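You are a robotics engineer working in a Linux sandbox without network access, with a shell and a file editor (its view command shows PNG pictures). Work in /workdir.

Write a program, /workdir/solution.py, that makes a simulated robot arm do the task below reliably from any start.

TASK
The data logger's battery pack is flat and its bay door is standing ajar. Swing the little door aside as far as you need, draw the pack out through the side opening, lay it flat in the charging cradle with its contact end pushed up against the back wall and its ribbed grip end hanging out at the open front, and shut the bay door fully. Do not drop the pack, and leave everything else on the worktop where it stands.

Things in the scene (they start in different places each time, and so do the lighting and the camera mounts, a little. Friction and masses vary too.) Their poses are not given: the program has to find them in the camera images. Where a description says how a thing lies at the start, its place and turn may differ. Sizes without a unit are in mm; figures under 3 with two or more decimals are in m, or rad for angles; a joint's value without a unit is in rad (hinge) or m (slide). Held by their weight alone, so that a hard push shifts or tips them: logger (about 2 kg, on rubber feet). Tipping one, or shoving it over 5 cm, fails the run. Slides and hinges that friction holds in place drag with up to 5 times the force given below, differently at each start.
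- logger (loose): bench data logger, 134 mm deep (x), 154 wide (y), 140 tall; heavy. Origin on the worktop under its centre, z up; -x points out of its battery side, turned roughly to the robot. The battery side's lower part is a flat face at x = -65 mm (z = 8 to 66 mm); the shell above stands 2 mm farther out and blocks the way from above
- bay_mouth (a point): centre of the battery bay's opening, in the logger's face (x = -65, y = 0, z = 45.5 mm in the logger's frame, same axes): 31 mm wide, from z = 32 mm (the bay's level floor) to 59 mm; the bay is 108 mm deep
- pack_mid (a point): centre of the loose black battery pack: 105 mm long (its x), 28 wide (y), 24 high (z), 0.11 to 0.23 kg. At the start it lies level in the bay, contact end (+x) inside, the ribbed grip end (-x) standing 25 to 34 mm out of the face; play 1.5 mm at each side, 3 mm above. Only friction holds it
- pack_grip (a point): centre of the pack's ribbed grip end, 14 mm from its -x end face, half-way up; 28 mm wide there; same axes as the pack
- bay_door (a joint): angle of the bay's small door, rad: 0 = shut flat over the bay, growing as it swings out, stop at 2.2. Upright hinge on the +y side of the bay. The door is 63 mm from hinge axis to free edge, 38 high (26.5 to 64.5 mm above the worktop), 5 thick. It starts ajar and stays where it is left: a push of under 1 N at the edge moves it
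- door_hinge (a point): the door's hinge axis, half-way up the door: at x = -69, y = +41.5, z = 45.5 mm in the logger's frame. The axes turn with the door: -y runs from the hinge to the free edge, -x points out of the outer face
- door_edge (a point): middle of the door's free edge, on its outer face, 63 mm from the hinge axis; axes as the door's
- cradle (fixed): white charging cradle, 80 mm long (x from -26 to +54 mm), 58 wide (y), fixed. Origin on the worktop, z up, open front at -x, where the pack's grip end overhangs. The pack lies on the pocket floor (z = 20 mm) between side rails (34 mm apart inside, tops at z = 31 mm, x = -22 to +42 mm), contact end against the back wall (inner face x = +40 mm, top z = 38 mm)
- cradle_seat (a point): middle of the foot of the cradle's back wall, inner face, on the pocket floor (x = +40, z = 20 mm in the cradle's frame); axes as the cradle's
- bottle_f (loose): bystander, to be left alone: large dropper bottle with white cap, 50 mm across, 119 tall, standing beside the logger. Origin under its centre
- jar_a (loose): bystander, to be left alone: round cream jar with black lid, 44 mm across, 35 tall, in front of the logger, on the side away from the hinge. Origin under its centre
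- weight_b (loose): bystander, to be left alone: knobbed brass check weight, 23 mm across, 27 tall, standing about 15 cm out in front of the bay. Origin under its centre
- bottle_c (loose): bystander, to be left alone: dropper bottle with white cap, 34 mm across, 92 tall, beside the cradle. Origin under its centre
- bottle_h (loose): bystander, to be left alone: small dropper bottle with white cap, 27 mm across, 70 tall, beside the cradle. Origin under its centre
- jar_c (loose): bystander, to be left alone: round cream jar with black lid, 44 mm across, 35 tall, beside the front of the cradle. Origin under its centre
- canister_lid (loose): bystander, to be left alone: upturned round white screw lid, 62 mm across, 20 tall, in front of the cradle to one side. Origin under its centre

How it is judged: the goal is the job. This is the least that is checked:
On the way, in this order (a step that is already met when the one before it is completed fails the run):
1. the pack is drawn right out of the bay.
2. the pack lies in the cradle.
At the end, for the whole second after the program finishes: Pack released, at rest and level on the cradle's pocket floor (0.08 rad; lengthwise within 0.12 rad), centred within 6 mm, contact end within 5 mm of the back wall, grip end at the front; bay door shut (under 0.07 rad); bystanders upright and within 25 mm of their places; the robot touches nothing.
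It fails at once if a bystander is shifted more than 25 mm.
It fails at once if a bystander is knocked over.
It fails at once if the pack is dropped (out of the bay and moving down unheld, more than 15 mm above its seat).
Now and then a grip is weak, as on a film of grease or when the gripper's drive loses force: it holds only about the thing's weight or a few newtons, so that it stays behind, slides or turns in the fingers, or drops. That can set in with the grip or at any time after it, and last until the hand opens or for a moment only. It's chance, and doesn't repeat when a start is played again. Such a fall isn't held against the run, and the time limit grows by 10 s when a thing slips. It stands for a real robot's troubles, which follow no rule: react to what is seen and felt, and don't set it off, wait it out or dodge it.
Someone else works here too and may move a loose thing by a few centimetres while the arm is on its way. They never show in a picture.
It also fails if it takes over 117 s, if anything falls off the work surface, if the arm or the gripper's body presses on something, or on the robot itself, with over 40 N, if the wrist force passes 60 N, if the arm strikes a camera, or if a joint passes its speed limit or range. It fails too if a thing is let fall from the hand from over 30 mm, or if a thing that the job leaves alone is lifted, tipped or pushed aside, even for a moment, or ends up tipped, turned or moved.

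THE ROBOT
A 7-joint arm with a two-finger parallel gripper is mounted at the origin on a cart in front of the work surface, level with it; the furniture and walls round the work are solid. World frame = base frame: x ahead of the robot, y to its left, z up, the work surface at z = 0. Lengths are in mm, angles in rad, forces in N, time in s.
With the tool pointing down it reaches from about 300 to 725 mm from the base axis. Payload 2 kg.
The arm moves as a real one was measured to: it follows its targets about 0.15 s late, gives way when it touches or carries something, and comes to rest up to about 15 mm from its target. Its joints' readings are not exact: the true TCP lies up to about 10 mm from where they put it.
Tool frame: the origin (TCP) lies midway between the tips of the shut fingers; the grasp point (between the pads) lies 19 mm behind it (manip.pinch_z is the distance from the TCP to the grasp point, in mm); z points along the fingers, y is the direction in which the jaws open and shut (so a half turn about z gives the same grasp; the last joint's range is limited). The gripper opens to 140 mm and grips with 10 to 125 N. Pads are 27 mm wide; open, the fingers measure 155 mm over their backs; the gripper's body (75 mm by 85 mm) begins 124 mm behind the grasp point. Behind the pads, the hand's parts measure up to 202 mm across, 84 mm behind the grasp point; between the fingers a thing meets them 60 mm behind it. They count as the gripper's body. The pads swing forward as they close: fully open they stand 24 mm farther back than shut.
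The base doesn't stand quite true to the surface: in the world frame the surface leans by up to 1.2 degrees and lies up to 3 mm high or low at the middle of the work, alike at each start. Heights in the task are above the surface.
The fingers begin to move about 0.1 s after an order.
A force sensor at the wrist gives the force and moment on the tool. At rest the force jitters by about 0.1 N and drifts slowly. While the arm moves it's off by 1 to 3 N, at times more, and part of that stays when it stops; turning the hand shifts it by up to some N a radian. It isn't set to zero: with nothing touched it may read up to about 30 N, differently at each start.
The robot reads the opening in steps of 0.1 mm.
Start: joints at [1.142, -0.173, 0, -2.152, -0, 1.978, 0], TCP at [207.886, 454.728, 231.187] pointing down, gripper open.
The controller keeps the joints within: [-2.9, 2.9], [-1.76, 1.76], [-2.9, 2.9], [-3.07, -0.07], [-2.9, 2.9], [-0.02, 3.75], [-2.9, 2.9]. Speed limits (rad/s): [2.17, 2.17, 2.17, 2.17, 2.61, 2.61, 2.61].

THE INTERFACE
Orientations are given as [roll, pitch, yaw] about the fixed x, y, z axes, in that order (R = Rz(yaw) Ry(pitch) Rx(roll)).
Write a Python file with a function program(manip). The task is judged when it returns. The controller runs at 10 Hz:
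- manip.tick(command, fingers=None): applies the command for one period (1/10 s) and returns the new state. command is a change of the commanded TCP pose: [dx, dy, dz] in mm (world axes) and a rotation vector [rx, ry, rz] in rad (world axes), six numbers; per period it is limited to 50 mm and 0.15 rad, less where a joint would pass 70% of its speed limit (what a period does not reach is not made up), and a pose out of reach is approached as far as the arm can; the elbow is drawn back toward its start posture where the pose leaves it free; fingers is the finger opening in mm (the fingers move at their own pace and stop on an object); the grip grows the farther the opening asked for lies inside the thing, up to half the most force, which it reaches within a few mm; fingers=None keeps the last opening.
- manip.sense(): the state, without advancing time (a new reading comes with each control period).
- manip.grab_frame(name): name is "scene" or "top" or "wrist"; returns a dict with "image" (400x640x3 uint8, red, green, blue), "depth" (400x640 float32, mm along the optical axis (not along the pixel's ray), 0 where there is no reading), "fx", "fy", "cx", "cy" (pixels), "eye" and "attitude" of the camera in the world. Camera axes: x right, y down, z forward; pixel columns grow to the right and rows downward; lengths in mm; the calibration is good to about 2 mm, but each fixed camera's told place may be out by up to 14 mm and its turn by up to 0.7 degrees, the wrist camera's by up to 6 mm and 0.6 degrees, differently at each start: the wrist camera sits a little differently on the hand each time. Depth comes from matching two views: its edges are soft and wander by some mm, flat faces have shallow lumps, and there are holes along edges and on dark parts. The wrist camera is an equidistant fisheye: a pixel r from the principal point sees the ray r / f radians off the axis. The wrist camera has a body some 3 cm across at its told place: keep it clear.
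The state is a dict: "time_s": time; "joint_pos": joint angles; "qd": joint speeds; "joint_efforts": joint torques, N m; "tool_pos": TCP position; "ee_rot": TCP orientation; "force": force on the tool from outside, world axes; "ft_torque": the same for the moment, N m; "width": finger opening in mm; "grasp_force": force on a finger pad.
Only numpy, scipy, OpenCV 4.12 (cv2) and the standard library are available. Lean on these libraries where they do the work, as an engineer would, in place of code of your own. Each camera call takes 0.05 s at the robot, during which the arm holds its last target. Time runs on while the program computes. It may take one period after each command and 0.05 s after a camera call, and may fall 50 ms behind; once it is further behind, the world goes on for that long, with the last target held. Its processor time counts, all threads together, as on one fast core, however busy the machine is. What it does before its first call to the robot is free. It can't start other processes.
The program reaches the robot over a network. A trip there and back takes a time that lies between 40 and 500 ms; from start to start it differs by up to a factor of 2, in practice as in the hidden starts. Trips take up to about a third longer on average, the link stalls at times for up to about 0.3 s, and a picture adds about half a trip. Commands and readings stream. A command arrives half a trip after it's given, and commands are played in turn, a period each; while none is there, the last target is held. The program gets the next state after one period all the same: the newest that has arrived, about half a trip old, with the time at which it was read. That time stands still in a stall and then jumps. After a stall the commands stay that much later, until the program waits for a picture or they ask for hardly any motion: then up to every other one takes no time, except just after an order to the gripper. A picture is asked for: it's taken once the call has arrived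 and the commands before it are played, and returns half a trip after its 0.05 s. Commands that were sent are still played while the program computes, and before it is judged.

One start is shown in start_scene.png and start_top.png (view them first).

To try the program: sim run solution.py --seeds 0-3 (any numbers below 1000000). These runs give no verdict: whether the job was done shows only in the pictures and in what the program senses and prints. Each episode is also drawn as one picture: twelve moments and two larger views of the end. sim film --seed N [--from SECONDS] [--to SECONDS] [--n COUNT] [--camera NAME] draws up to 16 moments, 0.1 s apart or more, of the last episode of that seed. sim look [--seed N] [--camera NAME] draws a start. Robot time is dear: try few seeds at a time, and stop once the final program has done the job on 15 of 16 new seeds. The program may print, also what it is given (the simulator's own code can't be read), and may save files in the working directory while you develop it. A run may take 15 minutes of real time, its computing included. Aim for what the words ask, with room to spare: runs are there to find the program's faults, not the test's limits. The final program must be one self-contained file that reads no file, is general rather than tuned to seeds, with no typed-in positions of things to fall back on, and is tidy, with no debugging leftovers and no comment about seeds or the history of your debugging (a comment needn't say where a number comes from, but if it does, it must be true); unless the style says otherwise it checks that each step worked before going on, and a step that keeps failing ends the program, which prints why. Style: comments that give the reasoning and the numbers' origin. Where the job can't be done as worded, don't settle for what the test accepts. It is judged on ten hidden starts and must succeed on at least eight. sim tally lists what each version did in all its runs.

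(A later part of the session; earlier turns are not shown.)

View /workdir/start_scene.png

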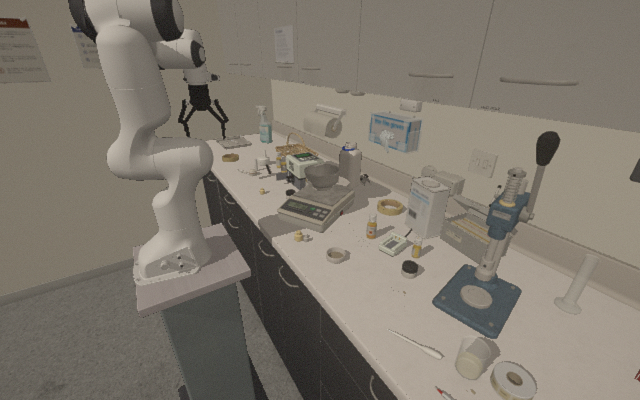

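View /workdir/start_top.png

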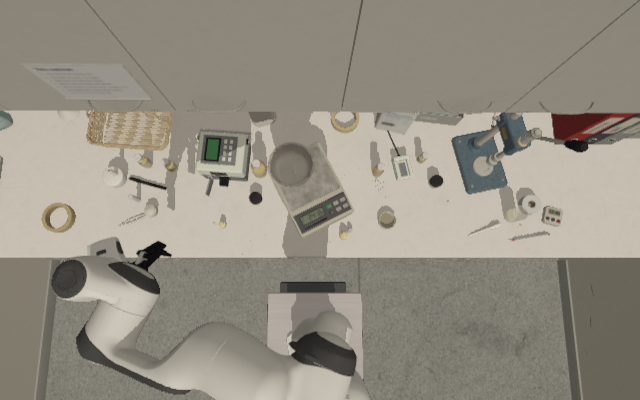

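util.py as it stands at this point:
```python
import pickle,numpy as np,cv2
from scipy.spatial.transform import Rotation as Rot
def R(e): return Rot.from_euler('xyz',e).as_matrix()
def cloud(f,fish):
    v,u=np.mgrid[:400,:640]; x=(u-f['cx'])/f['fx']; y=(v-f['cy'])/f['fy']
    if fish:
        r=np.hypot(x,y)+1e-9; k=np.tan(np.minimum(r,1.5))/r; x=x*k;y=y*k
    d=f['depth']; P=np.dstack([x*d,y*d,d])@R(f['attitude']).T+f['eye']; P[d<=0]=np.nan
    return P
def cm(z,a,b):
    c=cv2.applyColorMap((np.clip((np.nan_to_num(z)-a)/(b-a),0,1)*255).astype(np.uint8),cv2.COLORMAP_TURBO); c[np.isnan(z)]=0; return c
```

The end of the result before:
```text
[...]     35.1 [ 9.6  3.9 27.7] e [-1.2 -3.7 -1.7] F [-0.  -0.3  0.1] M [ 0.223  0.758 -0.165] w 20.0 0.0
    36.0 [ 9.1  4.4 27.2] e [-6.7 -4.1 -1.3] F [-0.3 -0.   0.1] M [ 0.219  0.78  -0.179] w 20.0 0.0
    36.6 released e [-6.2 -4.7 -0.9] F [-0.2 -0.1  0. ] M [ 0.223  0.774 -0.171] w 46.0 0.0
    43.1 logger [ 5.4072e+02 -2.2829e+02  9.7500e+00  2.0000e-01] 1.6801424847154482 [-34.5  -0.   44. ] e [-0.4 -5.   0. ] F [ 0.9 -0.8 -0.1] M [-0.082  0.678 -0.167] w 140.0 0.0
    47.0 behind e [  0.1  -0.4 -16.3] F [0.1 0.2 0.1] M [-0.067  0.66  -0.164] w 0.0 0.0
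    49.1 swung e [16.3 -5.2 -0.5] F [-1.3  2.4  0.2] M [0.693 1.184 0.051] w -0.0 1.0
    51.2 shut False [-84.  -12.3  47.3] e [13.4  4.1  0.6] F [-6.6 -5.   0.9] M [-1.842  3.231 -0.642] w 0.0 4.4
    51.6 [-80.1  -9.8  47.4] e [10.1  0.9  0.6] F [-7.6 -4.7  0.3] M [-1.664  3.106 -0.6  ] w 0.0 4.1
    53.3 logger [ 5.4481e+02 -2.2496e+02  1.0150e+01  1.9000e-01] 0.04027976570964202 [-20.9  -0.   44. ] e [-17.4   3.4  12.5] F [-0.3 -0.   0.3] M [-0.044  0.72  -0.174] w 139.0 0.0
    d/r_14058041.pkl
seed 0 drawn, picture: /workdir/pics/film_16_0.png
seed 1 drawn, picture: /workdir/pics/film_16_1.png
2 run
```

```bash
cd /workdir; cat > show.py <<'E'
import sys
from util import *
log,fr=pickle.load(open(sys.argv[1],'rb'))
ims=[]
for i,(n,f,s,k) in enumerate(fr):
    if n!='wrist' or i==0: continue
    im=cv2.resize((255*(f['image'][100:360,190:480,::-1]/255)**.7).astype(np.uint8),None,fx=1.65,fy=1.65)
    cv2.putText(im,'%d %.1f'%(i,s['time_s']),(5,20),0,.7,(0,0,255),2); ims.append(im)
while len(ims)%4: ims.append(ims[0]*0)
cv2.imwrite(sys.argv[2],np.vstack([np.hstack(ims[i:i+4]) for i in range(0,len(ims),4)]))
E
cat > tr.py <<'E'
import sys
from util import *
np.set_printoptions(precision=2,suppress=True,linewidth=220)
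log,fr=pickle.load(open(sys.argv[1],'rb')); s0=fr[0][2]; p=s0['tool_pos'].copy(); Rm=R(s0['ee_rot'])
st=int(sys.argv[4]) if len(sys.argv)>4 else 1
for i,(c,w,s) in enumerate(log):
    p=p+c[:3]; Rm=Rot.from_rotvec(c[3:]).as_matrix()@Rm
    if float(sys.argv[2])<=s['time_s']<=float(sys.argv[3]) and i%st==0: print('%.2f'%s['time_s'],p.round(1),s['tool_pos'].round(1),(Rot.from_matrix(R(s['ee_rot'])@Rm.T).as_rotvec()*1000).round(),(s['force']-s0['force']).round(1),(R(s['ee_rot']).T@s['ft_torque']),w,round(s['width'],1),round(s['grasp_force'],1))
E
python3 show.py d/r_14058029.pkl a0.png;python3 show.py d/r_14058041.pkl a1.png; python3 tr.py d/r_14058029.pkl 12 22; echo; python3 tr.py d/r_14058041.pkl 4 15
```

View /workdir/a0.png

View /workdir/a1.png

```text
12.03 [425.1 418.3  96.9] [425.9 429.7  87.6] [ 8. -8. -9.] [ 4.2 -5.6  1. ] [ 0.11 -0.59  0.04] 140.0 53.6 0.0
12.12 [425.1 418.3  96.9] [427.4 428.3  88.2] [  8.  -9. -10.] [ 4.5 -5.2  1.4] [ 0.13 -0.57  0.05] 140.0 76.5 0.0
12.22 [425.1 418.3  96.9] [429.  426.7  90. ] [  7. -10. -10.] [ 4.2 -5.1  1.6] [ 0.14 -0.57  0.04] 140.0 103.7 0.0
12.78 [425.1 418.3  96.9] [429.1 423.3  93.4] [  6. -10. -10.] [ 4.4 -5.   1.4] [ 0.15 -0.58  0.04] 42.0 140.0 0.0
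12.88 [425.1 418.3  96.9] [429.1 423.3  93.4] [  6. -10. -10.] [ 4.4 -5.   1.4] [ 0.15 -0.57  0.04] 42.0 140.0 0.0
12.98 [425.1 418.3  96.9] [429.1 423.3  93.4] [  6. -10. -10.] [ 4.4 -5.1  1.5] [ 0.14 -0.57  0.04] 42.0 140.0 0.0
13.08 [425.1 418.3  96.9] [429.1 423.3  93.4] [  6. -10. -10.] [ 4.7 -5.   1.1] [ 0.16 -0.56  0.04] 42.0 130.1 0.0
13.18 [427.2 418.   95.3] [429.1 423.3  93.4] [  6. -10. -10.] [ 4.6 -5.   1.1] [ 0.15 -0.57  0.05] 42.0 105.2 0.0
13.28 [430.9 417.1  92.3] [429.  423.3  93.4] [  6. -10. -10.] [ 4.5 -5.1  1.2] [ 0.15 -0.57  0.04] 42.0 80.1 0.0
13.39 [434.6 416.3  89.3] [429.1 423.3  93.4] [  6. -11.  -9.] [ 4.5 -5.1  1.3] [ 0.15 -0.58  0.05] 42.0 53.1 0.0
13.47 [438.2 415.4  86.3] [429.1 423.2  93.4] [  6. -11.  -9.] [ 4.2 -4.9  1.4] [ 0.16 -0.6   0.04] 42.0 42.2 0.0
13.57 [441.8 414.5  83.3] [429.9 422.   93.1] [  5. -11. -10.] [ 4.1 -5.   1.3] [ 0.17 -0.61  0.05] 42.0 42.0 0.0
13.68 [443.7 414.1  81.8] [431.6 419.   92.4] [  2.  -9. -11.] [ 4.3 -4.9  1.5] [ 0.16 -0.59  0.04] 42.0 42.0 0.0
13.78 [443.6 413.8  81.8] [434.1 414.9  91.2] [ -1.  -8. -13.] [ 4.2 -5.3  1.8] [ 0.15 -0.57  0.04] 42.0 42.0 0.0
13.88 [443.6 414.3  81.6] [436.2 411.4  88.9] [ -5.  -5. -14.] [ 4.1 -5.3  1.5] [ 0.19 -0.55  0.04] 42.0 42.0 0.0
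13.98 [443.7 415.2  81.4] [437.5 408.   85.6] [-11.  -1. -16.] [ 4.2 -5.3  1.9] [ 0.18 -0.55  0.04] 42.0 42.0 0.0
14.08 [444.1 416.4  81.4] [438.2 406.1  83.1] [-15.   1. -17.] [ 4.4 -5.3  1.3] [ 0.17 -0.55  0.04] 42.0 42.0 0.0
14.18 [445.  417.6  81.4] [438.5 406.   82.7] [-15.   2. -17.] [ 4.1 -5.   1.3] [ 0.22 -0.59  0.04] 42.0 42.0 0.0
14.27 [446.1 418.8  81.2] [438.8 406.4  83.1] [-15.   1. -16.] [ 4.  -5.2  1.4] [ 0.22 -0.59  0.03] 42.0 42.0 0.0
14.38 [447.1 420.   80.9] [439.3 407.   83.6] [-14.   0. -16.] [ 4.3 -5.4  1.5] [ 0.19 -0.56  0.04] 42.0 42.0 0.0
14.47 [448.1 421.2  80.5] [440.  407.8  83.8] [-13.  -1. -16.] [ 4.4 -5.5  1.4] [ 0.18 -0.55  0.04] 42.0 42.0 0.0
14.58 [448.9 422.4  80.1] [441.1 409.   83.8] [-13.  -2. -16.] [ 4.4 -5.2  1.1] [ 0.18 -0.57  0.04] 42.0 42.0 0.0
14.66 [449.5 423.5  79.6] [442.  410.   83.7] [-12.  -2. -16.] [ 4.2 -5.4  1.1] [ 0.19 -0.56  0.04] 42.0 42.0 0.0
14.79 [449.9 424.4  79.2] [443.7 411.8  83.2] [-12.  -3. -15.] [ 4.3 -5.3  1.4] [ 0.19 -0.57  0.04] 42.0 42.0 0.0
14.88 [449.9 424.9  78.9] [444.7 412.8  82.8] [-12.  -4. -15.] [ 4.3 -5.5  1.2] [ 0.18 -0.57  0.04] 42.0 42.0 0.0
14.97 [449.9 424.9  78.9] [445.8 414.   82.3] [-12.  -4. -15.] [ 4.2 -5.1  1.3] [ 0.19 -0.57  0.04] 42.0 42.0 0.0
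15.08 [449.9 424.9  78.9] [446.8 415.1  81.8] [-12.  -5. -15.] [ 4.1 -5.1  1.5] [ 0.19 -0.56  0.04] 42.0 42.0 0.0
15.18 [449.4 424.7  78.9] [447.5 415.9  81.3] [-12.  -5. -15.] [ 4.2 -5.1  1.4] [ 0.19 -0.57  0.04] 42.0 42.0 0.0
15.26 [448.7 424.4  78.9] [447.8 416.3  81. ] [-12.  -5. -14.] [ 4.2 -5.3  1.4] [ 0.19 -0.58  0.04] 42.0 42.0 0.0
15.38 [448.  424.   79.1] [447.9 416.7  80.8] [-12.  -5. -14.] [ 4.2 -5.4  1.3] [ 0.19 -0.58  0.04] 42.0 42.0 0.0
15.47 [447.2 423.5  79.2] [448.  416.7  80.8] [-12.  -5. -14.] [ 4.3 -5.4  1.3] [ 0.18 -0.57  0.05] 42.0 42.0 0.0
15.57 [446.4 423.   79.4] [447.8 416.8  80.8] [-12.  -5. -14.] [ 4.4 -5.5  1.3] [ 0.18 -0.57  0.04] 42.0 42.0 0.0
15.68 [445.7 422.5  79.6] [447.6 417.1  80.8] [-12.  -5. -13.] [ 4.6 -5.3  1.3] [ 0.18 -0.57  0.04] 42.0 42.0 0.0
15.78 [445.  421.9  79.8] [447.4 417.3  80.8] [-12.  -5. -13.] [ 4.6 -5.2  1.3] [ 0.19 -0.57  0.04] 42.0 42.0 0.0
15.88 [444.3 421.3  79.9] [447.2 417.5  80.8] [-12.  -5. -12.] [ 4.4 -5.2  1.3] [ 0.19 -0.57  0.04] 42.0 42.0 0.0
15.97 [443.7 420.7  80.1] [447.1 417.7  80.8] [-12.  -5. -12.] [ 4.3 -5.   1.3] [ 0.2  -0.57  0.04] 42.0 42.0 0.0
16.08 [443.1 420.   80.3] [446.9 417.8  80.8] [-12.  -5. -12.] [ 4.4 -5.2  1.3] [ 0.19 -0.57  0.04] 42.0 42.0 0.0
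16.17 [442.5 419.3  80.5] [446.7 417.8  80.7] [-12.  -5. -12.] [ 4.4 -5.1  1.4] [ 0.2  -0.57  0.05] 42.0 42.0 0.0
16.28 [442.  418.6  80.7] [446.3 417.5  80.2] [-13.  -4. -11.] [ 4.2 -5.2  1.3] [ 0.2  -0.57  0.04] 42.0 42.0 0.0
16.37 [441.5 418.   80.9] [446.  417.2  79.9] [-13.  -4. -11.] [ 4.2 -5.4  1.4] [ 0.19 -0.58  0.04] 42.0 42.0 0.0
16.46 [441.1 417.4  81.3] [445.7 416.8  79.4] [-14.  -3. -11.] [ 4.3 -5.3  1.5] [ 0.19 -0.57  0.04] 42.0 42.0 0.0
16.58 [440.8 416.9  81.7] [445.3 416.3  78.9] [-15.  -2. -11.] [ 4.4 -5.1  1.3] [ 0.2  -0.57  0.04] 42.0 42.0 0.0
16.68 [440.6 416.5  82.3] [445.  416.   78.5] [-16.  -2. -11.] [ 4.2 -5.   1.2] [ 0.2  -0.57  0.04] 42.0 42.0 0.0
17.19 [441.1 415.9  81.2] [444.2 415.1  79.1] [-15.  -1. -12.] [ 4.4 -5.2  1.4] [ 0.2  -0.56  0.04] 42.0 42.0 0.0
17.31 [442.5 415.3  78.3] [444.1 415.   79.2] [-15.  -1. -12.] [ 4.2 -5.2  1.3] [ 0.2  -0.56  0.04] 42.0 42.0 0.0
17.40 [444.6 414.6  74. ] [444.  414.9  79.1] [-15.  -1. -12.] [ 4.2 -5.3  1.4] [ 0.2  -0.56  0.04] 42.0 42.0 0.0
17.50 [446.6 413.8  69.7] [443.9 414.7  79. ] [-16.  -1. -12.] [ 4.3 -5.3  1.3] [ 0.2  -0.56  0.04] 42.0 42.0 0.0
17.61 [448.7 413.1  65.4] [443.3 414.   78.2] [-17.   0. -12.] [ 4.3 -4.8  1.2] [ 0.21 -0.56  0.04] 42.0 42.0 0.0
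17.70 [450.9 412.6  61.1] [442.3 412.6  76.8] [-19.   2. -12.] [ 3.9 -4.8  1.4] [ 0.25 -0.58  0.04] 42.0 42.0 0.0
17.81 [453.5 412.3  56.9] [441.8 409.8  74.5] [-22.   5. -14.] [ 4.2 -5.1  1.4] [ 0.23 -0.58  0.03] 42.0 42.0 0.0
17.90 [456.3 412.5  52.8] [442.3 407.8  72. ] [-21.   6. -16.] [ 4.3 -5.   1.4] [ 0.2  -0.55  0.04] 42.0 42.0 0.0
18.00 [459.3 413.   48.5] [443.6 406.6  68.2] [-19.   7. -18.] [ 4.  -5.   1.5] [ 0.21 -0.55  0.05] 42.0 42.0 0.0
18.08 [461.7 413.8  45.6] [445.  406.1  64.5] [-18.   8. -20.] [ 4.5 -5.   1.3] [ 0.22 -0.54  0.04] 42.0 42.0 0.0
18.20 [463.5 414.8  44. ] [447.  405.5  58.9] [-16.   9. -20.] [ 4.  -5.7  0.9] [ 0.21 -0.55  0.04] 42.0 42.0 0.0
18.30 [465.2 415.9  43.8] [448.7 405.3  54.4] [-15.   9. -20.] [ 3.5 -5.3  3.9] [ 0.22 -0.71  0.04] 42.0 42.0 1.8
18.41 [467.5 416.8  43.1] [450.9 407.2  53.6] [-10.   7. -18.] [ 1.9 -6.1  6.1] [-0.34 -0.83  0.03] 42.0 42.0 2.2
18.49 [470.3 417.   41.4] [451.6 407.2  53.2] [-11.   7. -18.] [-0.6 -6.8  9.6] [-0.67 -1.31  0.02] 42.0 42.0 4.6
18.62 [473.  417.1  39. ] [451.9 407.5  53.2] [-11.   7. -17.] [-2.1 -7.9 10.2] [-1.19 -1.58  0.01] 42.0 42.0 4.8
18.71 [474.2 417.5  37.8] [452.2 407.7  53.1] [-11.   7. -16.] [-3.5 -8.6 11.3] [-1.59 -1.86  0.01] 42.0 42.0 5.5
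18.81 [475.4 417.8  36.6] [452.9 407.6  52.9] [-12.   7. -15.] [-5.  -9.2 13.1] [-1.96 -2.12 -0.  ] 42.0 42.0 6.5
18.91 [476.6 418.2  35.4] [454.4 407.2  52.8] [-12.   6. -15.] [ -5.8 -10.1  14.9] [-2.2  -2.22  0.  ] 42.0 42.0 7.5
18.99 [477.8 418.5  34.2] [456.1 406.8  52.6] [-13.   6. -15.] [-2.9 -7.7 12. ] [-1.12 -1.61  0.01] 42.0 42.0 7.1
19.11 [479.  418.8  33. ] [462.8 407.4  46.9] [-12.   4. -16.] [ 4.3 -5.5  1.7] [ 0.21 -0.52  0.04] 42.0 42.0 0.0
19.20 [479.6 419.   31.8] [467.4 408.   39.7] [-14.   5. -17.] [ 4.5 -5.4  1.1] [ 0.2  -0.51  0.04] 42.0 42.0 0.0
19.31 [479.2 419.   31.5] [470.3 409.7  34.9] [-16.   5. -17.] [ 4.2 -5.3  0.4] [ 0.22 -0.55  0.03] 42.0 42.0 0.0
19.41 [478.3 418.7  32.2] [471.4 410.9  34.1] [-16.   5. -16.] [ 1.7 -5.9  2.1] [-0.3  -1.19  0.02] 42.0 42.0 1.1
19.50 [477.1 418.1  33.1] [471.4 410.9  34.1] [-16.   5. -15.] [ 1.7 -6.1  2.3] [-0.3  -1.19  0.01] 42.0 42.0 1.1
19.61 [475.9 417.6  33.9] [471.4 410.9  34.1] [-16.   5. -15.] [ 1.9 -6.1  2.4] [-0.3  -1.2   0.01] 42.0 42.0 1.1
19.69 [474.7 417.   34.8] [471.4 410.9  34.1] [-16.   5. -15.] [ 1.9 -6.1  2.6] [-0.3  -1.17  0.01] 42.0 42.0 1.1
19.81 [473.6 416.5  35.6] [471.4 410.9  34.1] [-16.   5. -15.] [ 2.  -6.1  2.5] [-0.3  -1.18  0.02] 42.0 42.0 1.1
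19.91 [472.4 415.9  36.5] [471.4 410.9  34.1] [-16.   5. -15.] [ 1.8 -6.1  2.5] [-0.3  -1.18  0.01] 42.0 42.0 1.1
19.99 [471.2 415.4  37.3] [471.4 410.9  34.1] [-16.   5. -15.] [ 1.9 -6.1  2.6] [-0.3  -1.17  0.02] 42.0 42.0 1.1
20.11 [470.  414.8  38.2] [471.4 410.9  34.1] [-16.   5. -15.] [ 1.9 -6.1  2.6] [-0.3  -1.18  0.02] 42.0 42.0 1.1
20.21 [468.9 414.3  39. ] [471.4 410.9  34.1] [-16.   5. -15.] [ 2.  -6.1  2.5] [-0.31 -1.1   0.02] 42.0 42.0 1.0
20.30 [467.7 413.7  39.9] [471.4 410.9  34.1] [-16.   5. -15.] [ 2.6 -6.1  2.1] [-0.23 -0.97  0.02] 42.0 42.0 0.7
20.40 [466.5 413.1  40.8] [471.3 411.   34.1] [-16.   5. -15.] [ 3.4 -5.8  1.5] [-0.05 -0.79  0.03] 42.0 42.0 0.4
20.48 [465.4 412.6  41.6] [471.2 411.1  34.1] [-16.   5. -14.] [ 4.2 -5.4  1.2] [ 0.13 -0.63  0.04] 42.0 42.0 0.1
20.60 [464.3 411.9  42.5] [471.1 411.6  34.7] [-15.   4. -14.] [ 4.6 -5.3  1.2] [ 0.2  -0.55  0.04] 42.0 42.0 0.0
20.71 [463.2 411.2  43.2] [470.9 412.2  35.8] [-14.   3. -13.] [ 4.6 -5.   1. ] [ 0.22 -0.54  0.04] 42.0 42.0 0.0
20.81 [462.1 410.4  43.7] [470.  412.2  36.7] [-13.   3. -12.] [ 4.1 -5.2  1.3] [ 0.21 -0.55  0.04] 42.0 42.0 0.0
20.92 [461.2 409.6  44. ] [468.7 411.7  37.6] [-13.   4. -12.] [ 4.1 -5.2  1. ] [ 0.19 -0.55  0.03] 42.0 42.0 0.0
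21.01 [460.6 408.9  44.2] [467.6 411.2  38.4] [-13.   4. -11.] [ 4.2 -5.   1.2] [ 0.21 -0.55  0.04] 42.0 42.0 0.0
21.11 [460.1 408.3  44.2] [466.4 410.5  39.1] [-13.   4. -11.] [ 4.6 -5.1  1.5] [ 0.2  -0.55  0.04] 42.0 42.0 0.0
21.20 [460.  407.8  44. ] [465.3 409.8  39.7] [-13.   5. -10.] [ 4.3 -5.1  1.6] [ 0.2  -0.55  0.04] 42.0 42.0 0.0
21.30 [460.  407.5  43.8] [464.1 408.8  40. ] [-13.   6. -10.] [ 4.2 -4.7  1.2] [ 0.21 -0.56  0.03] 42.0 42.0 0.0
21.39 [460.3 407.3  43.4] [463.2 407.9  40.2] [-13.   6. -10.] [ 4.3 -5.1  1.4] [ 0.19 -0.55  0.04] 42.0 42.0 0.0
21.51 [460.8 407.4  43.1] [462.3 407.   40.3] [-14.   7. -10.] [ 4.3 -4.9  1.1] [ 0.2  -0.55  0.04] 42.0 42.0 0.0
21.61 [461.4 407.6  42.7] [461.7 406.4  40.2] [-14.   8. -11.] [ 4.4 -5.   1.1] [ 0.2  -0.54  0.04] 42.0 42.0 0.0
21.69 [461.4 407.6  42.7] [461.4 406.   40. ] [-15.   8. -11.] [ 4.3 -5.   1.2] [ 0.21 -0.54  0.05] 20.0 42.0 0.0
21.81 [461.4 407.6  42.7] [461.2 405.7  39.7] [-15.   9. -11.] [ 4.5 -5.   1.1] [ 0.21 -0.54  0.05] 20.0 42.0 0.0
21.92 [461.4 407.6  42.7] [461.1 405.7  39.7] [-15.   9. -11.] [ 4.5 -5.   1.4] [ 0.22 -0.53  0.04] 20.0 42.0 0.0

4.08 [ 383.4 -240.7  104.7] [ 356.1 -148.8  124.7] [ -1.  19. 100.] [-3.2 -0.9 -0.4] [ 0.   -0.62  0.16] 140.0 140.0 0.0
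4.18 [ 384.6 -245.4  103.8] [ 361.7 -173.9  120.1] [-5. 14. 79.] [-3.4 -1.1 -0.4] [-0.03 -0.63  0.17] 140.0 140.0 0.0
4.30 [ 384.6 -245.4  103.8] [ 367.  -200.1  115.1] [-2.  7. 47.] [-2.7 -1.5 -0.7] [-0.1  -0.67  0.17] 140.0 140.0 0.0
4.39 [ 384.6 -245.4  103.8] [ 370.2 -216.9  111.7] [ 1.  5. 26.] [-3.6 -1.8  0.3] [-0.11 -0.69  0.17] 140.0 140.0 0.0
4.48 [ 384.6 -245.4  103.8] [ 372.8 -229.3  108.9] [ 1.  5. 10.] [-3.6 -1.3 -0.3] [-0.11 -0.7   0.17] 140.0 140.0 0.0
5.16 [ 384.6 -245.4  103.8] [ 380.4 -239.4  103.4] [10. 11. -3.] [-3.6 -0.8 -0.3] [-0.03 -0.66  0.17] 42.0 140.0 0.0
5.26 [ 384.6 -245.4  103.8] [ 380.3 -239.5  103.5] [10. 11. -3.] [-3.6 -0.6 -0.3] [-0.03 -0.65  0.17] 42.0 140.0 0.0
5.37 [ 384.6 -245.4  103.8] [ 380.3 -239.5  103.5] [10. 11. -3.] [-3.6 -0.5 -0.2] [-0.02 -0.66  0.17] 42.0 140.0 0.0
5.43 [ 384.6 -245.4  103.8] [ 380.3 -239.5  103.5] [10. 11. -3.] [-3.5 -0.6 -0.3] [-0.02 -0.65  0.17] 42.0 140.0 0.0
5.56 [ 387.2 -246.1  102.9] [ 380.8 -238.9  104.1] [13. 10. -4.] [-3.1 -0.7 -0.7] [-0.04 -0.64  0.17] 42.0 117.7 0.0
5.66 [ 392.4 -247.4  101. ] [ 381.1 -238.6  104.9] [18. 10. -7.] [-3.7 -0.7 -0.7] [-0.04 -0.65  0.17] 42.0 92.6 0.0
5.76 [ 400.2 -249.5   98.2] [ 381.3 -238.6  105.4] [ 24.  12. -11.] [-3.7 -0.7 -0.7] [-0.04 -0.66  0.18] 42.0 67.7 0.0
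5.85 [ 408.  -251.5   95.4] [ 381.2 -238.7  105.5] [ 28.  14. -15.] [-3.8 -0.8 -0.6] [-0.03 -0.68  0.18] 42.0 44.8 0.0
5.95 [ 415.8 -253.6   92.7] [ 382.1 -238.7  105.4] [ 33.  15. -19.] [-4.2 -0.7 -0.5] [-0.02 -0.7   0.18] 42.0 42.0 0.0
6.04 [ 421.  -255.    90.8] [ 384.7 -238.4  104.8] [ 35.  13. -20.] [-3.9 -0.9 -0.2] [-0.01 -0.71  0.17] 42.0 42.0 0.0
6.17 [ 423.7 -255.6   89.9] [ 391.3 -238.7  103.2] [ 35.   6. -19.] [-3.9 -0.7 -0.4] [ 0.03 -0.7   0.17] 42.0 42.0 0.0
6.26 [ 423.9 -256.8   89.4] [ 397.2 -240.7  101.3] [ 32.   2. -17.] [-3.8 -0.2 -0.1] [ 0.02 -0.7   0.17] 42.0 42.0 0.0
6.35 [ 424.5 -258.    88.8] [ 403.3 -243.5   98.8] [ 26.   1. -14.] [-4.1 -0.9 -0.7] [-0.   -0.7   0.17] 42.0 42.0 0.0
6.46 [ 425.4 -259.2   88.1] [ 410.1 -246.4   95.3] [ 20.   3. -11.] [-3.4 -0.8 -0.7] [ 0.01 -0.67  0.17] 42.0 42.0 0.0
6.55 [ 426.5 -260.4   87.6] [ 414.8 -247.9   92.5] [15.  6. -8.] [-3.3 -0.3 -0.4] [-0.   -0.65  0.17] 42.0 42.0 0.0
6.65 [ 427.7 -261.6   87.3] [ 418.3 -248.5   90.2] [13. 10. -5.] [-3.1 -0.6 -0.6] [ 0.03 -0.62  0.17] 42.0 42.0 0.0
6.77 [ 428.8 -262.8   87.2] [ 420.  -249.6   88.9] [12. 12. -4.] [-3.4 -0.7 -0.4] [ 0.04 -0.64  0.17] 42.0 42.0 0.0
6.87 [ 429.5 -264.    87.4] [ 420.4 -251.3   88.8] [13. 10. -4.] [-3.4 -0.4 -0.5] [ 0.03 -0.68  0.17] 42.0 42.0 0.0
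6.97 [ 430.2 -264.9   87.6] [ 421.1 -252.7   89. ] [13.  8. -4.] [-3.7 -0.6 -0.2] [ 0.02 -0.69  0.16] 42.0 42.0 0.0
7.05 [ 430.7 -265.5   87.8] [ 422.  -253.5   89.2] [14.  6. -4.] [-3.4 -0.8 -0.6] [ 0.03 -0.69  0.17] 42.0 42.0 0.0
7.12 [ 431.  -265.9   87.9] [ 423.  -254.2   89.2] [13.  6. -4.] [-3.8 -0.5 -0.1] [ 0.04 -0.68  0.17] 42.0 42.0 0.0
7.22 [ 431.  -265.9   87.9] [ 424.2 -255.4   89. ] [12.  5. -4.] [-3.6 -0.9 -0.7] [ 0.03 -0.68  0.17] 42.0 42.0 0.0
7.36 [ 431.  -265.9   87.9] [ 425.5 -257.5   88.9] [10.  5. -5.] [-4.  -0.8 -0.2] [ 0.03 -0.67  0.17] 42.0 42.0 0.0
7.47 [ 430.7 -265.6   88.1] [ 426.3 -258.9   88.9] [ 9.  5. -5.] [-3.7 -0.8 -0.2] [ 0.03 -0.69  0.17] 42.0 42.0 0.0
7.57 [ 430.1 -264.9   88.3] [ 426.9 -259.7   89. ] [ 7.  5. -5.] [-3.9 -0.7 -0.4] [ 0.04 -0.67  0.17] 42.0 42.0 0.0
7.64 [ 429.5 -264.1   88.5] [ 427.1 -260.1   89. ] [ 7.  5. -5.] [-3.6 -0.8 -0.4] [ 0.04 -0.67  0.17] 42.0 42.0 0.0
7.75 [ 428.8 -263.2   88.6] [ 427.1 -260.3   88.9] [ 6.  5. -5.] [-3.5 -0.8 -0.3] [ 0.04 -0.68  0.16] 42.0 42.0 0.0
7.86 [ 428.1 -262.3   88.8] [ 427.2 -260.5   89. ] [ 5.  5. -5.] [-3.6 -0.7 -0.5] [ 0.05 -0.69  0.16] 42.0 42.0 0.0
7.95 [ 427.4 -261.3   89. ] [ 427.2 -260.7   89.3] [ 4.  5. -5.] [-3.4 -0.8 -0.4] [ 0.05 -0.68  0.17] 42.0 42.0 0.0
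8.06 [ 426.7 -260.3   89.1] [ 427.4 -260.8   89.8] [ 3.  5. -6.] [-3.7 -0.5 -0.3] [ 0.05 -0.68  0.17] 42.0 42.0 0.0
8.16 [ 425.9 -259.3   89.1] [ 427.6 -260.9   90.2] [ 1.  5. -6.] [-3.3 -0.6 -0.3] [ 0.04 -0.67  0.17] 42.0 42.0 0.0
8.26 [ 425.1 -258.2   89.1] [ 427.4 -260.7   90.3] [ 0.  5. -6.] [-3.6 -0.7 -0.3] [ 0.05 -0.66  0.17] 42.0 42.0 0.0
8.36 [ 424.4 -257.2   89. ] [ 426.8 -260.1   89.9] [-0.  7. -6.] [-3.7 -0.8 -0.4] [ 0.06 -0.67  0.17] 42.0 42.0 0.0
8.47 [ 423.8 -256.3   89. ] [ 425.9 -259.3   89.3] [-1.  9. -6.] [-3.6 -0.7 -0.4] [ 0.06 -0.67  0.17] 42.0 42.0 0.0
8.53 [ 423.3 -255.6   89.1] [ 425.5 -258.9   88.9] [-1. 10. -6.] [-3.7 -0.6 -0.4] [ 0.06 -0.66  0.17] 42.0 42.0 0.0
8.67 [ 422.9 -254.9   89.3] [ 424.4 -257.9   88.1] [-1. 12. -6.] [-3.8 -0.6 -0.4] [ 0.05 -0.66  0.17] 42.0 42.0 0.0
8.76 [ 422.8 -254.5   89.6] [ 423.7 -257.1   87.5] [-1. 14. -6.] [-3.4 -0.6 -0.4] [ 0.06 -0.66  0.17] 42.0 42.0 0.0
8.84 [ 422.8 -254.2   90.1] [ 423.1 -256.5   87. ] [-0. 15. -6.] [-3.5 -0.8 -0.2] [ 0.06 -0.65  0.17] 42.0 42.0 0.0
8.96 [ 422.9 -254.    90.7] [ 422.5 -255.8   86.5] [-0. 16. -6.] [-3.8 -0.6 -0.5] [ 0.06 -0.65  0.17] 42.0 42.0 0.0
9.07 [ 423.1 -254.    91.4] [ 422.2 -255.3   86.3] [-1. 17. -6.] [-3.6 -0.6 -0.5] [ 0.06 -0.65  0.17] 42.0 42.0 0.0
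9.17 [ 423.4 -254.    92.1] [ 422.1 -255.    86.2] [-1. 17. -7.] [-3.6 -0.9 -0.4] [ 0.06 -0.65  0.17] 42.0 42.0 0.0
9.75 [ 424.4 -254.    91. ] [ 422.6 -255.3   87.3] [-4. 16. -8.] [-3.5 -0.6 -0.1] [ 0.06 -0.65  0.16] 42.0 42.0 0.0
9.86 [ 426.  -253.8   88.2] [ 422.6 -255.4   87.3] [-4. 16. -8.] [-3.6 -0.6 -0.3] [ 0.05 -0.65  0.17] 42.0 42.0 0.0
9.93 [ 428.3 -253.5   83.9] [ 422.6 -255.4   87.3] [-4. 16. -8.] [-3.5 -0.5 -0.3] [ 0.06 -0.65  0.17] 42.0 42.0 0.0
10.06 [ 430.5 -253.2   79.6] [ 422.7 -255.3   87.4] [-4. 16. -8.] [-3.6 -0.7 -0.3] [ 0.05 -0.67  0.17] 42.0 42.0 0.0
10.16 [ 432.6 -252.8   75.3] [ 423.2 -254.7   87.5] [-3. 15. -8.] [-3.6 -0.9 -0.1] [ 0.04 -0.66  0.17] 42.0 42.0 0.0
10.26 [ 434.7 -252.7   71. ] [ 424.1 -253.2   87.6] [-1. 13. -7.] [-3.3 -1.  -0. ] [ 0.03 -0.65  0.17] 42.0 42.0 0.0
10.35 [ 436.7 -252.7   66.6] [ 424.7 -250.8   87. ] [ 3. 12. -6.] [-3.5 -0.9  0. ] [ 0.05 -0.65  0.17] 42.0 42.0 0.0
10.44 [ 438.7 -253.3   61.8] [ 425.  -248.3   85.1] [ 8. 13. -4.] [-3.5 -0.7  0.4] [ 0.05 -0.66  0.16] 42.0 42.0 0.0
10.55 [ 441.  -254.1   56.6] [ 425.7 -246.4   81.2] [12. 14. -3.] [-3.7 -1.  -0.5] [ 0.05 -0.66  0.17] 42.0 42.0 0.0
10.65 [ 442.9 -255.1   52.7] [ 427.1 -245.5   76.4] [12. 15. -3.] [-3.5 -0.8 -0.5] [ 0.03 -0.65  0.17] 42.0 42.0 0.0
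10.76 [ 444.3 -256.2   50.3] [ 428.6 -244.9   70.7] [12. 15. -3.] [-3.7 -0.5 -0.7] [ 0.04 -0.66  0.18] 42.0 42.0 0.0
10.85 [ 445.7 -257.3   49.3] [ 429.9 -244.9   66.2] [11. 15. -3.] [-3.9 -0.1 -0.2] [ 0.05 -0.67  0.17] 42.0 42.0 0.0
10.95 [ 447.7 -258.2   47.9] [ 432.  -246.1   62.5] [10. 13. -4.] [-9.5  0.6 11.3] [ 0.4  -1.6   0.21] 42.0 42.0 7.0
11.03 [ 450.2 -259.    45.9] [ 433.7 -247.8   62.6] [10.  9. -6.] [-12.1   2.5  12.3] [ 1.65 -2.23  0.26] 42.0 42.0 7.0
11.15 [ 451.2 -260.    44.7] [ 433.8 -247.9   62.5] [14.  5. -7.] [-14.7   3.3  14.6] [ 1.93 -2.73  0.27] 42.0 42.0 8.6
11.26 [ 452.3 -260.9   43.5] [ 433.9 -247.9   62.4] [15.  3. -7.] [-15.8   3.6  16.3] [ 2.12 -2.91  0.29] 42.0 42.0 9.4
11.35 [ 453.5 -261.8   42.3] [ 433.9 -248.    62.3] [16.  3. -7.] [-17.    3.8  17.8] [ 2.25 -3.17  0.31] 42.0 42.0 10.3
11.46 [ 454.7 -262.7   41.1] [ 434.2 -248.2   62.2] [17.  2. -8.] [-20.4   5.   21.7] [ 2.86 -3.84  0.35] 42.0 41.9 12.5
11.55 [ 455.9 -263.5   39.9] [ 434.3 -248.3   62.1] [17.  1. -8.] [-21.5   5.8  23.2] [ 3.19 -4.03  0.36] 42.0 41.9 13.3
11.64 [ 457.1 -264.2   38.7] [ 434.4 -248.4   62.1] [18.  1. -8.] [-19.9   4.7  21.9] [ 2.67 -3.53  0.32] 42.0 41.9 12.6
11.75 [ 458.3 -264.8   37.5] [ 436.2 -249.8   62.1] [17. -1. -8.] [-20.3   4.9  23.2] [ 2.76 -3.64  0.32] 42.0 41.9 13.3
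11.84 [ 459.5 -265.2   36.3] [ 438.1 -251.3   62. ] [16. -2. -8.] [-20.6   4.5  24.5] [ 2.71 -3.6   0.32] 42.0 41.9 13.7
11.94 [ 460.6 -265.3   35.1] [ 439.8 -252.6   61.9] [16. -3. -8.] [-20.9   4.8  25.7] [ 2.78 -3.64  0.32] 42.0 41.9 14.4
12.05 [ 461.3 -265.1   33.9] [ 441.1 -253.6   61.8] [16. -4. -8.] [-21.4   4.9  26.7] [ 2.82 -3.69  0.32] 42.0 41.9 15.0
12.16 [ 461.8 -264.7   32.7] [ 442.2 -254.4   61.8] [15. -4. -8.] [-21.9   5.2  27.7] [ 2.86 -3.75  0.32] 42.0 41.9 15.6
12.24 [ 462.  -264.1   31.5] [ 443.  -255.    61.7] [15. -5. -8.] [-22.6   5.2  28.8] [ 2.85 -3.82  0.32] 42.0 41.9 16.0
12.32 [ 462.1 -263.5   30.3] [ 443.7 -255.5   61.7] [15. -5. -8.] [-22.9   4.9  29.4] [ 2.81 -3.88  0.33] 42.0 41.9 16.5
12.45 [ 462.1 -262.7   29.1] [ 444.7 -256.2   61.6] [15. -5. -8.] [-23.7   4.8  31.4] [ 2.79 -4.01  0.33] 42.0 41.9 17.4
12.55 [ 461.8 -261.8   27.9] [ 445.1 -256.4   61.5] [15. -6. -8.] [-24.3   4.7  32.6] [ 2.76 -4.12  0.33] 42.0 41.9 18.0
12.65 [ 461.5 -260.9   26.7] [ 445.1 -256.4   61.4] [15. -6. -8.] [-25.2   4.7  33.6] [ 2.76 -4.29  0.33] 42.0 41.9 18.6
12.73 [ 461.2 -259.9   25.5] [ 445.1 -256.4   61.4] [15. -6. -9.] [-25.8   4.5  34.7] [ 2.73 -4.39  0.35] 42.0 41.9 19.2
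12.86 [ 460.8 -259.    24.3] [ 445.1 -256.3   61.3] [15. -6. -9.] [-26.7   4.3  36. ] [ 2.68 -4.55  0.35] 42.0 42.0 19.9
12.95 [ 460.5 -258.1   23.1] [ 445.1 -256.3   61.3] [16. -6. -9.] [-27.2   4.2  37.1] [ 2.64 -4.68  0.35] 42.0 42.0 20.5
13.06 [ 460.1 -257.1   21.9] [ 445.2 -256.3   61.2] [16. -6. -9.] [-28.    3.8  38.1] [ 2.61 -4.84  0.37] 42.0 42.0 21.2
13.13 [ 459.8 -256.2   20.7] [ 445.1 -256.2   61.1] [16. -6. -9.] [-28.2   3.5  39.1] [ 2.51 -4.86  0.36] 42.0 42.0 21.6
13.26 [ 459.4 -255.3   19.5] [ 445.1 -256.1   61. ] [ 17.  -7. -10.] [-28.3   2.9  40. ] [ 2.21 -4.85  0.36] 42.0 42.0 22.2
13.35 [ 459.1 -254.4   18.3] [ 445. -256.   61.] [ 17.  -7. -10.] [-28.3   2.4  40.9] [ 2.08 -4.85  0.36] 42.0 42.0 22.7
13.44 [ 458.8 -253.6   17.4] [ 445.  -256.    60.9] [ 17.  -8. -10.] [-29.5   2.4  43.1] [ 2.16 -4.97  0.37] 42.0 42.0 23.9
13.55 [ 458.5 -252.7   17.4] [ 445.1 -256.    60.7] [ 17.  -9. -10.] [-31.1   3.   46.5] [ 2.34 -5.17  0.36] 42.0 42.0 25.7
13.65 [ 458.1 -251.9   17.4] [ 445.1 -256.    60.5] [ 16.  -9. -11.] [-32.3   3.3  49.1] [ 2.47 -5.33  0.37] 42.0 42.0 27.2
13.75 [ 457.8 -251.    17.4] [ 445.1 -256.    60.4] [ 16. -10. -11.] [-33.1   3.2  50.7] [ 2.48 -5.41  0.38] 42.0 42.0 28.0
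13.83 [ 457.4 -250.1   17.4] [ 445.1 -255.9   60.4] [ 15. -12. -11.] [-33.2   3.1  51. ] [ 2.4  -5.42  0.38] 42.0 42.0 28.3
13.96 [ 457.1 -249.3   17.4] [ 445.1 -255.9   60.3] [ 13. -14. -12.] [-33.3   2.9  50.7] [ 2.22 -5.38  0.38] 42.0 42.0 28.1
14.06 [ 456.7 -248.4   17.4] [ 445.1 -255.8   60.3] [ 10. -15. -12.] [-32.9   2.6  50.5] [ 2.08 -5.36  0.38] 42.0 42.0 28.0
14.16 [ 456.7 -248.4   17.4] [ 445.1 -255.8   60.2] [  8. -16. -12.] [-32.8   2.4  50.5] [ 1.95 -5.33  0.38] 20.0 42.0 27.9
14.25 [ 456.7 -248.4   17.4] [ 445.1 -255.7   60.2] [  6. -17. -11.] [-32.6   2.   50.4] [ 1.82 -5.3   0.38] 20.0 42.0 27.8
14.35 [ 456.7 -248.4   17.4] [ 445.1 -255.7   60.1] [  4. -18. -11.] [-32.5   1.7  50. ] [ 1.69 -5.28  0.37] 20.0 42.0 27.7
14.43 [ 456.7 -248.4   17.4] [ 445.1 -255.6   60.1] [  3. -18. -11.] [-32.4   1.6  49.6] [ 1.58 -5.25  0.37] 20.0 42.0 27.6
14.53 [ 456.7 -248.4   17.4] [ 447.  -259.6   61.2] [ -8. -26. -15.] [-20.   -6.5  34.2] [-1.57 -3.2   0.29] 20.0 30.1 18.1
14.65 [ 456.7 -248.4   17.4] [ 449.7 -261.9   61.7] [-18. -33. -13.] [-25.4  -2.7  42.8] [-0.1  -3.88  0.11] 20.0 21.3 39.2
14.76 [ 456.7 -248.4   17.4] [ 451.  -261.4   61.8] [-20. -35. -12.] [-23.8  -2.6  41.5] [-0.22 -3.52  0.15] 20.0 21.2 38.4
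14.85 [ 456.7 -248.4   17.4] [ 451.9 -261.    61.9] [-21. -36. -12.] [-23.5  -2.4  41.5] [-0.22 -3.37  0.15] 20.0 21.2 38.3
14.94 [ 456.7 -248.4   17.4] [ 452.2 -260.9   61.9] [-21. -36. -12.] [-23.6  -2.4  41.2] [-0.2  -3.32  0.16] 20.0 21.2 38.2
```

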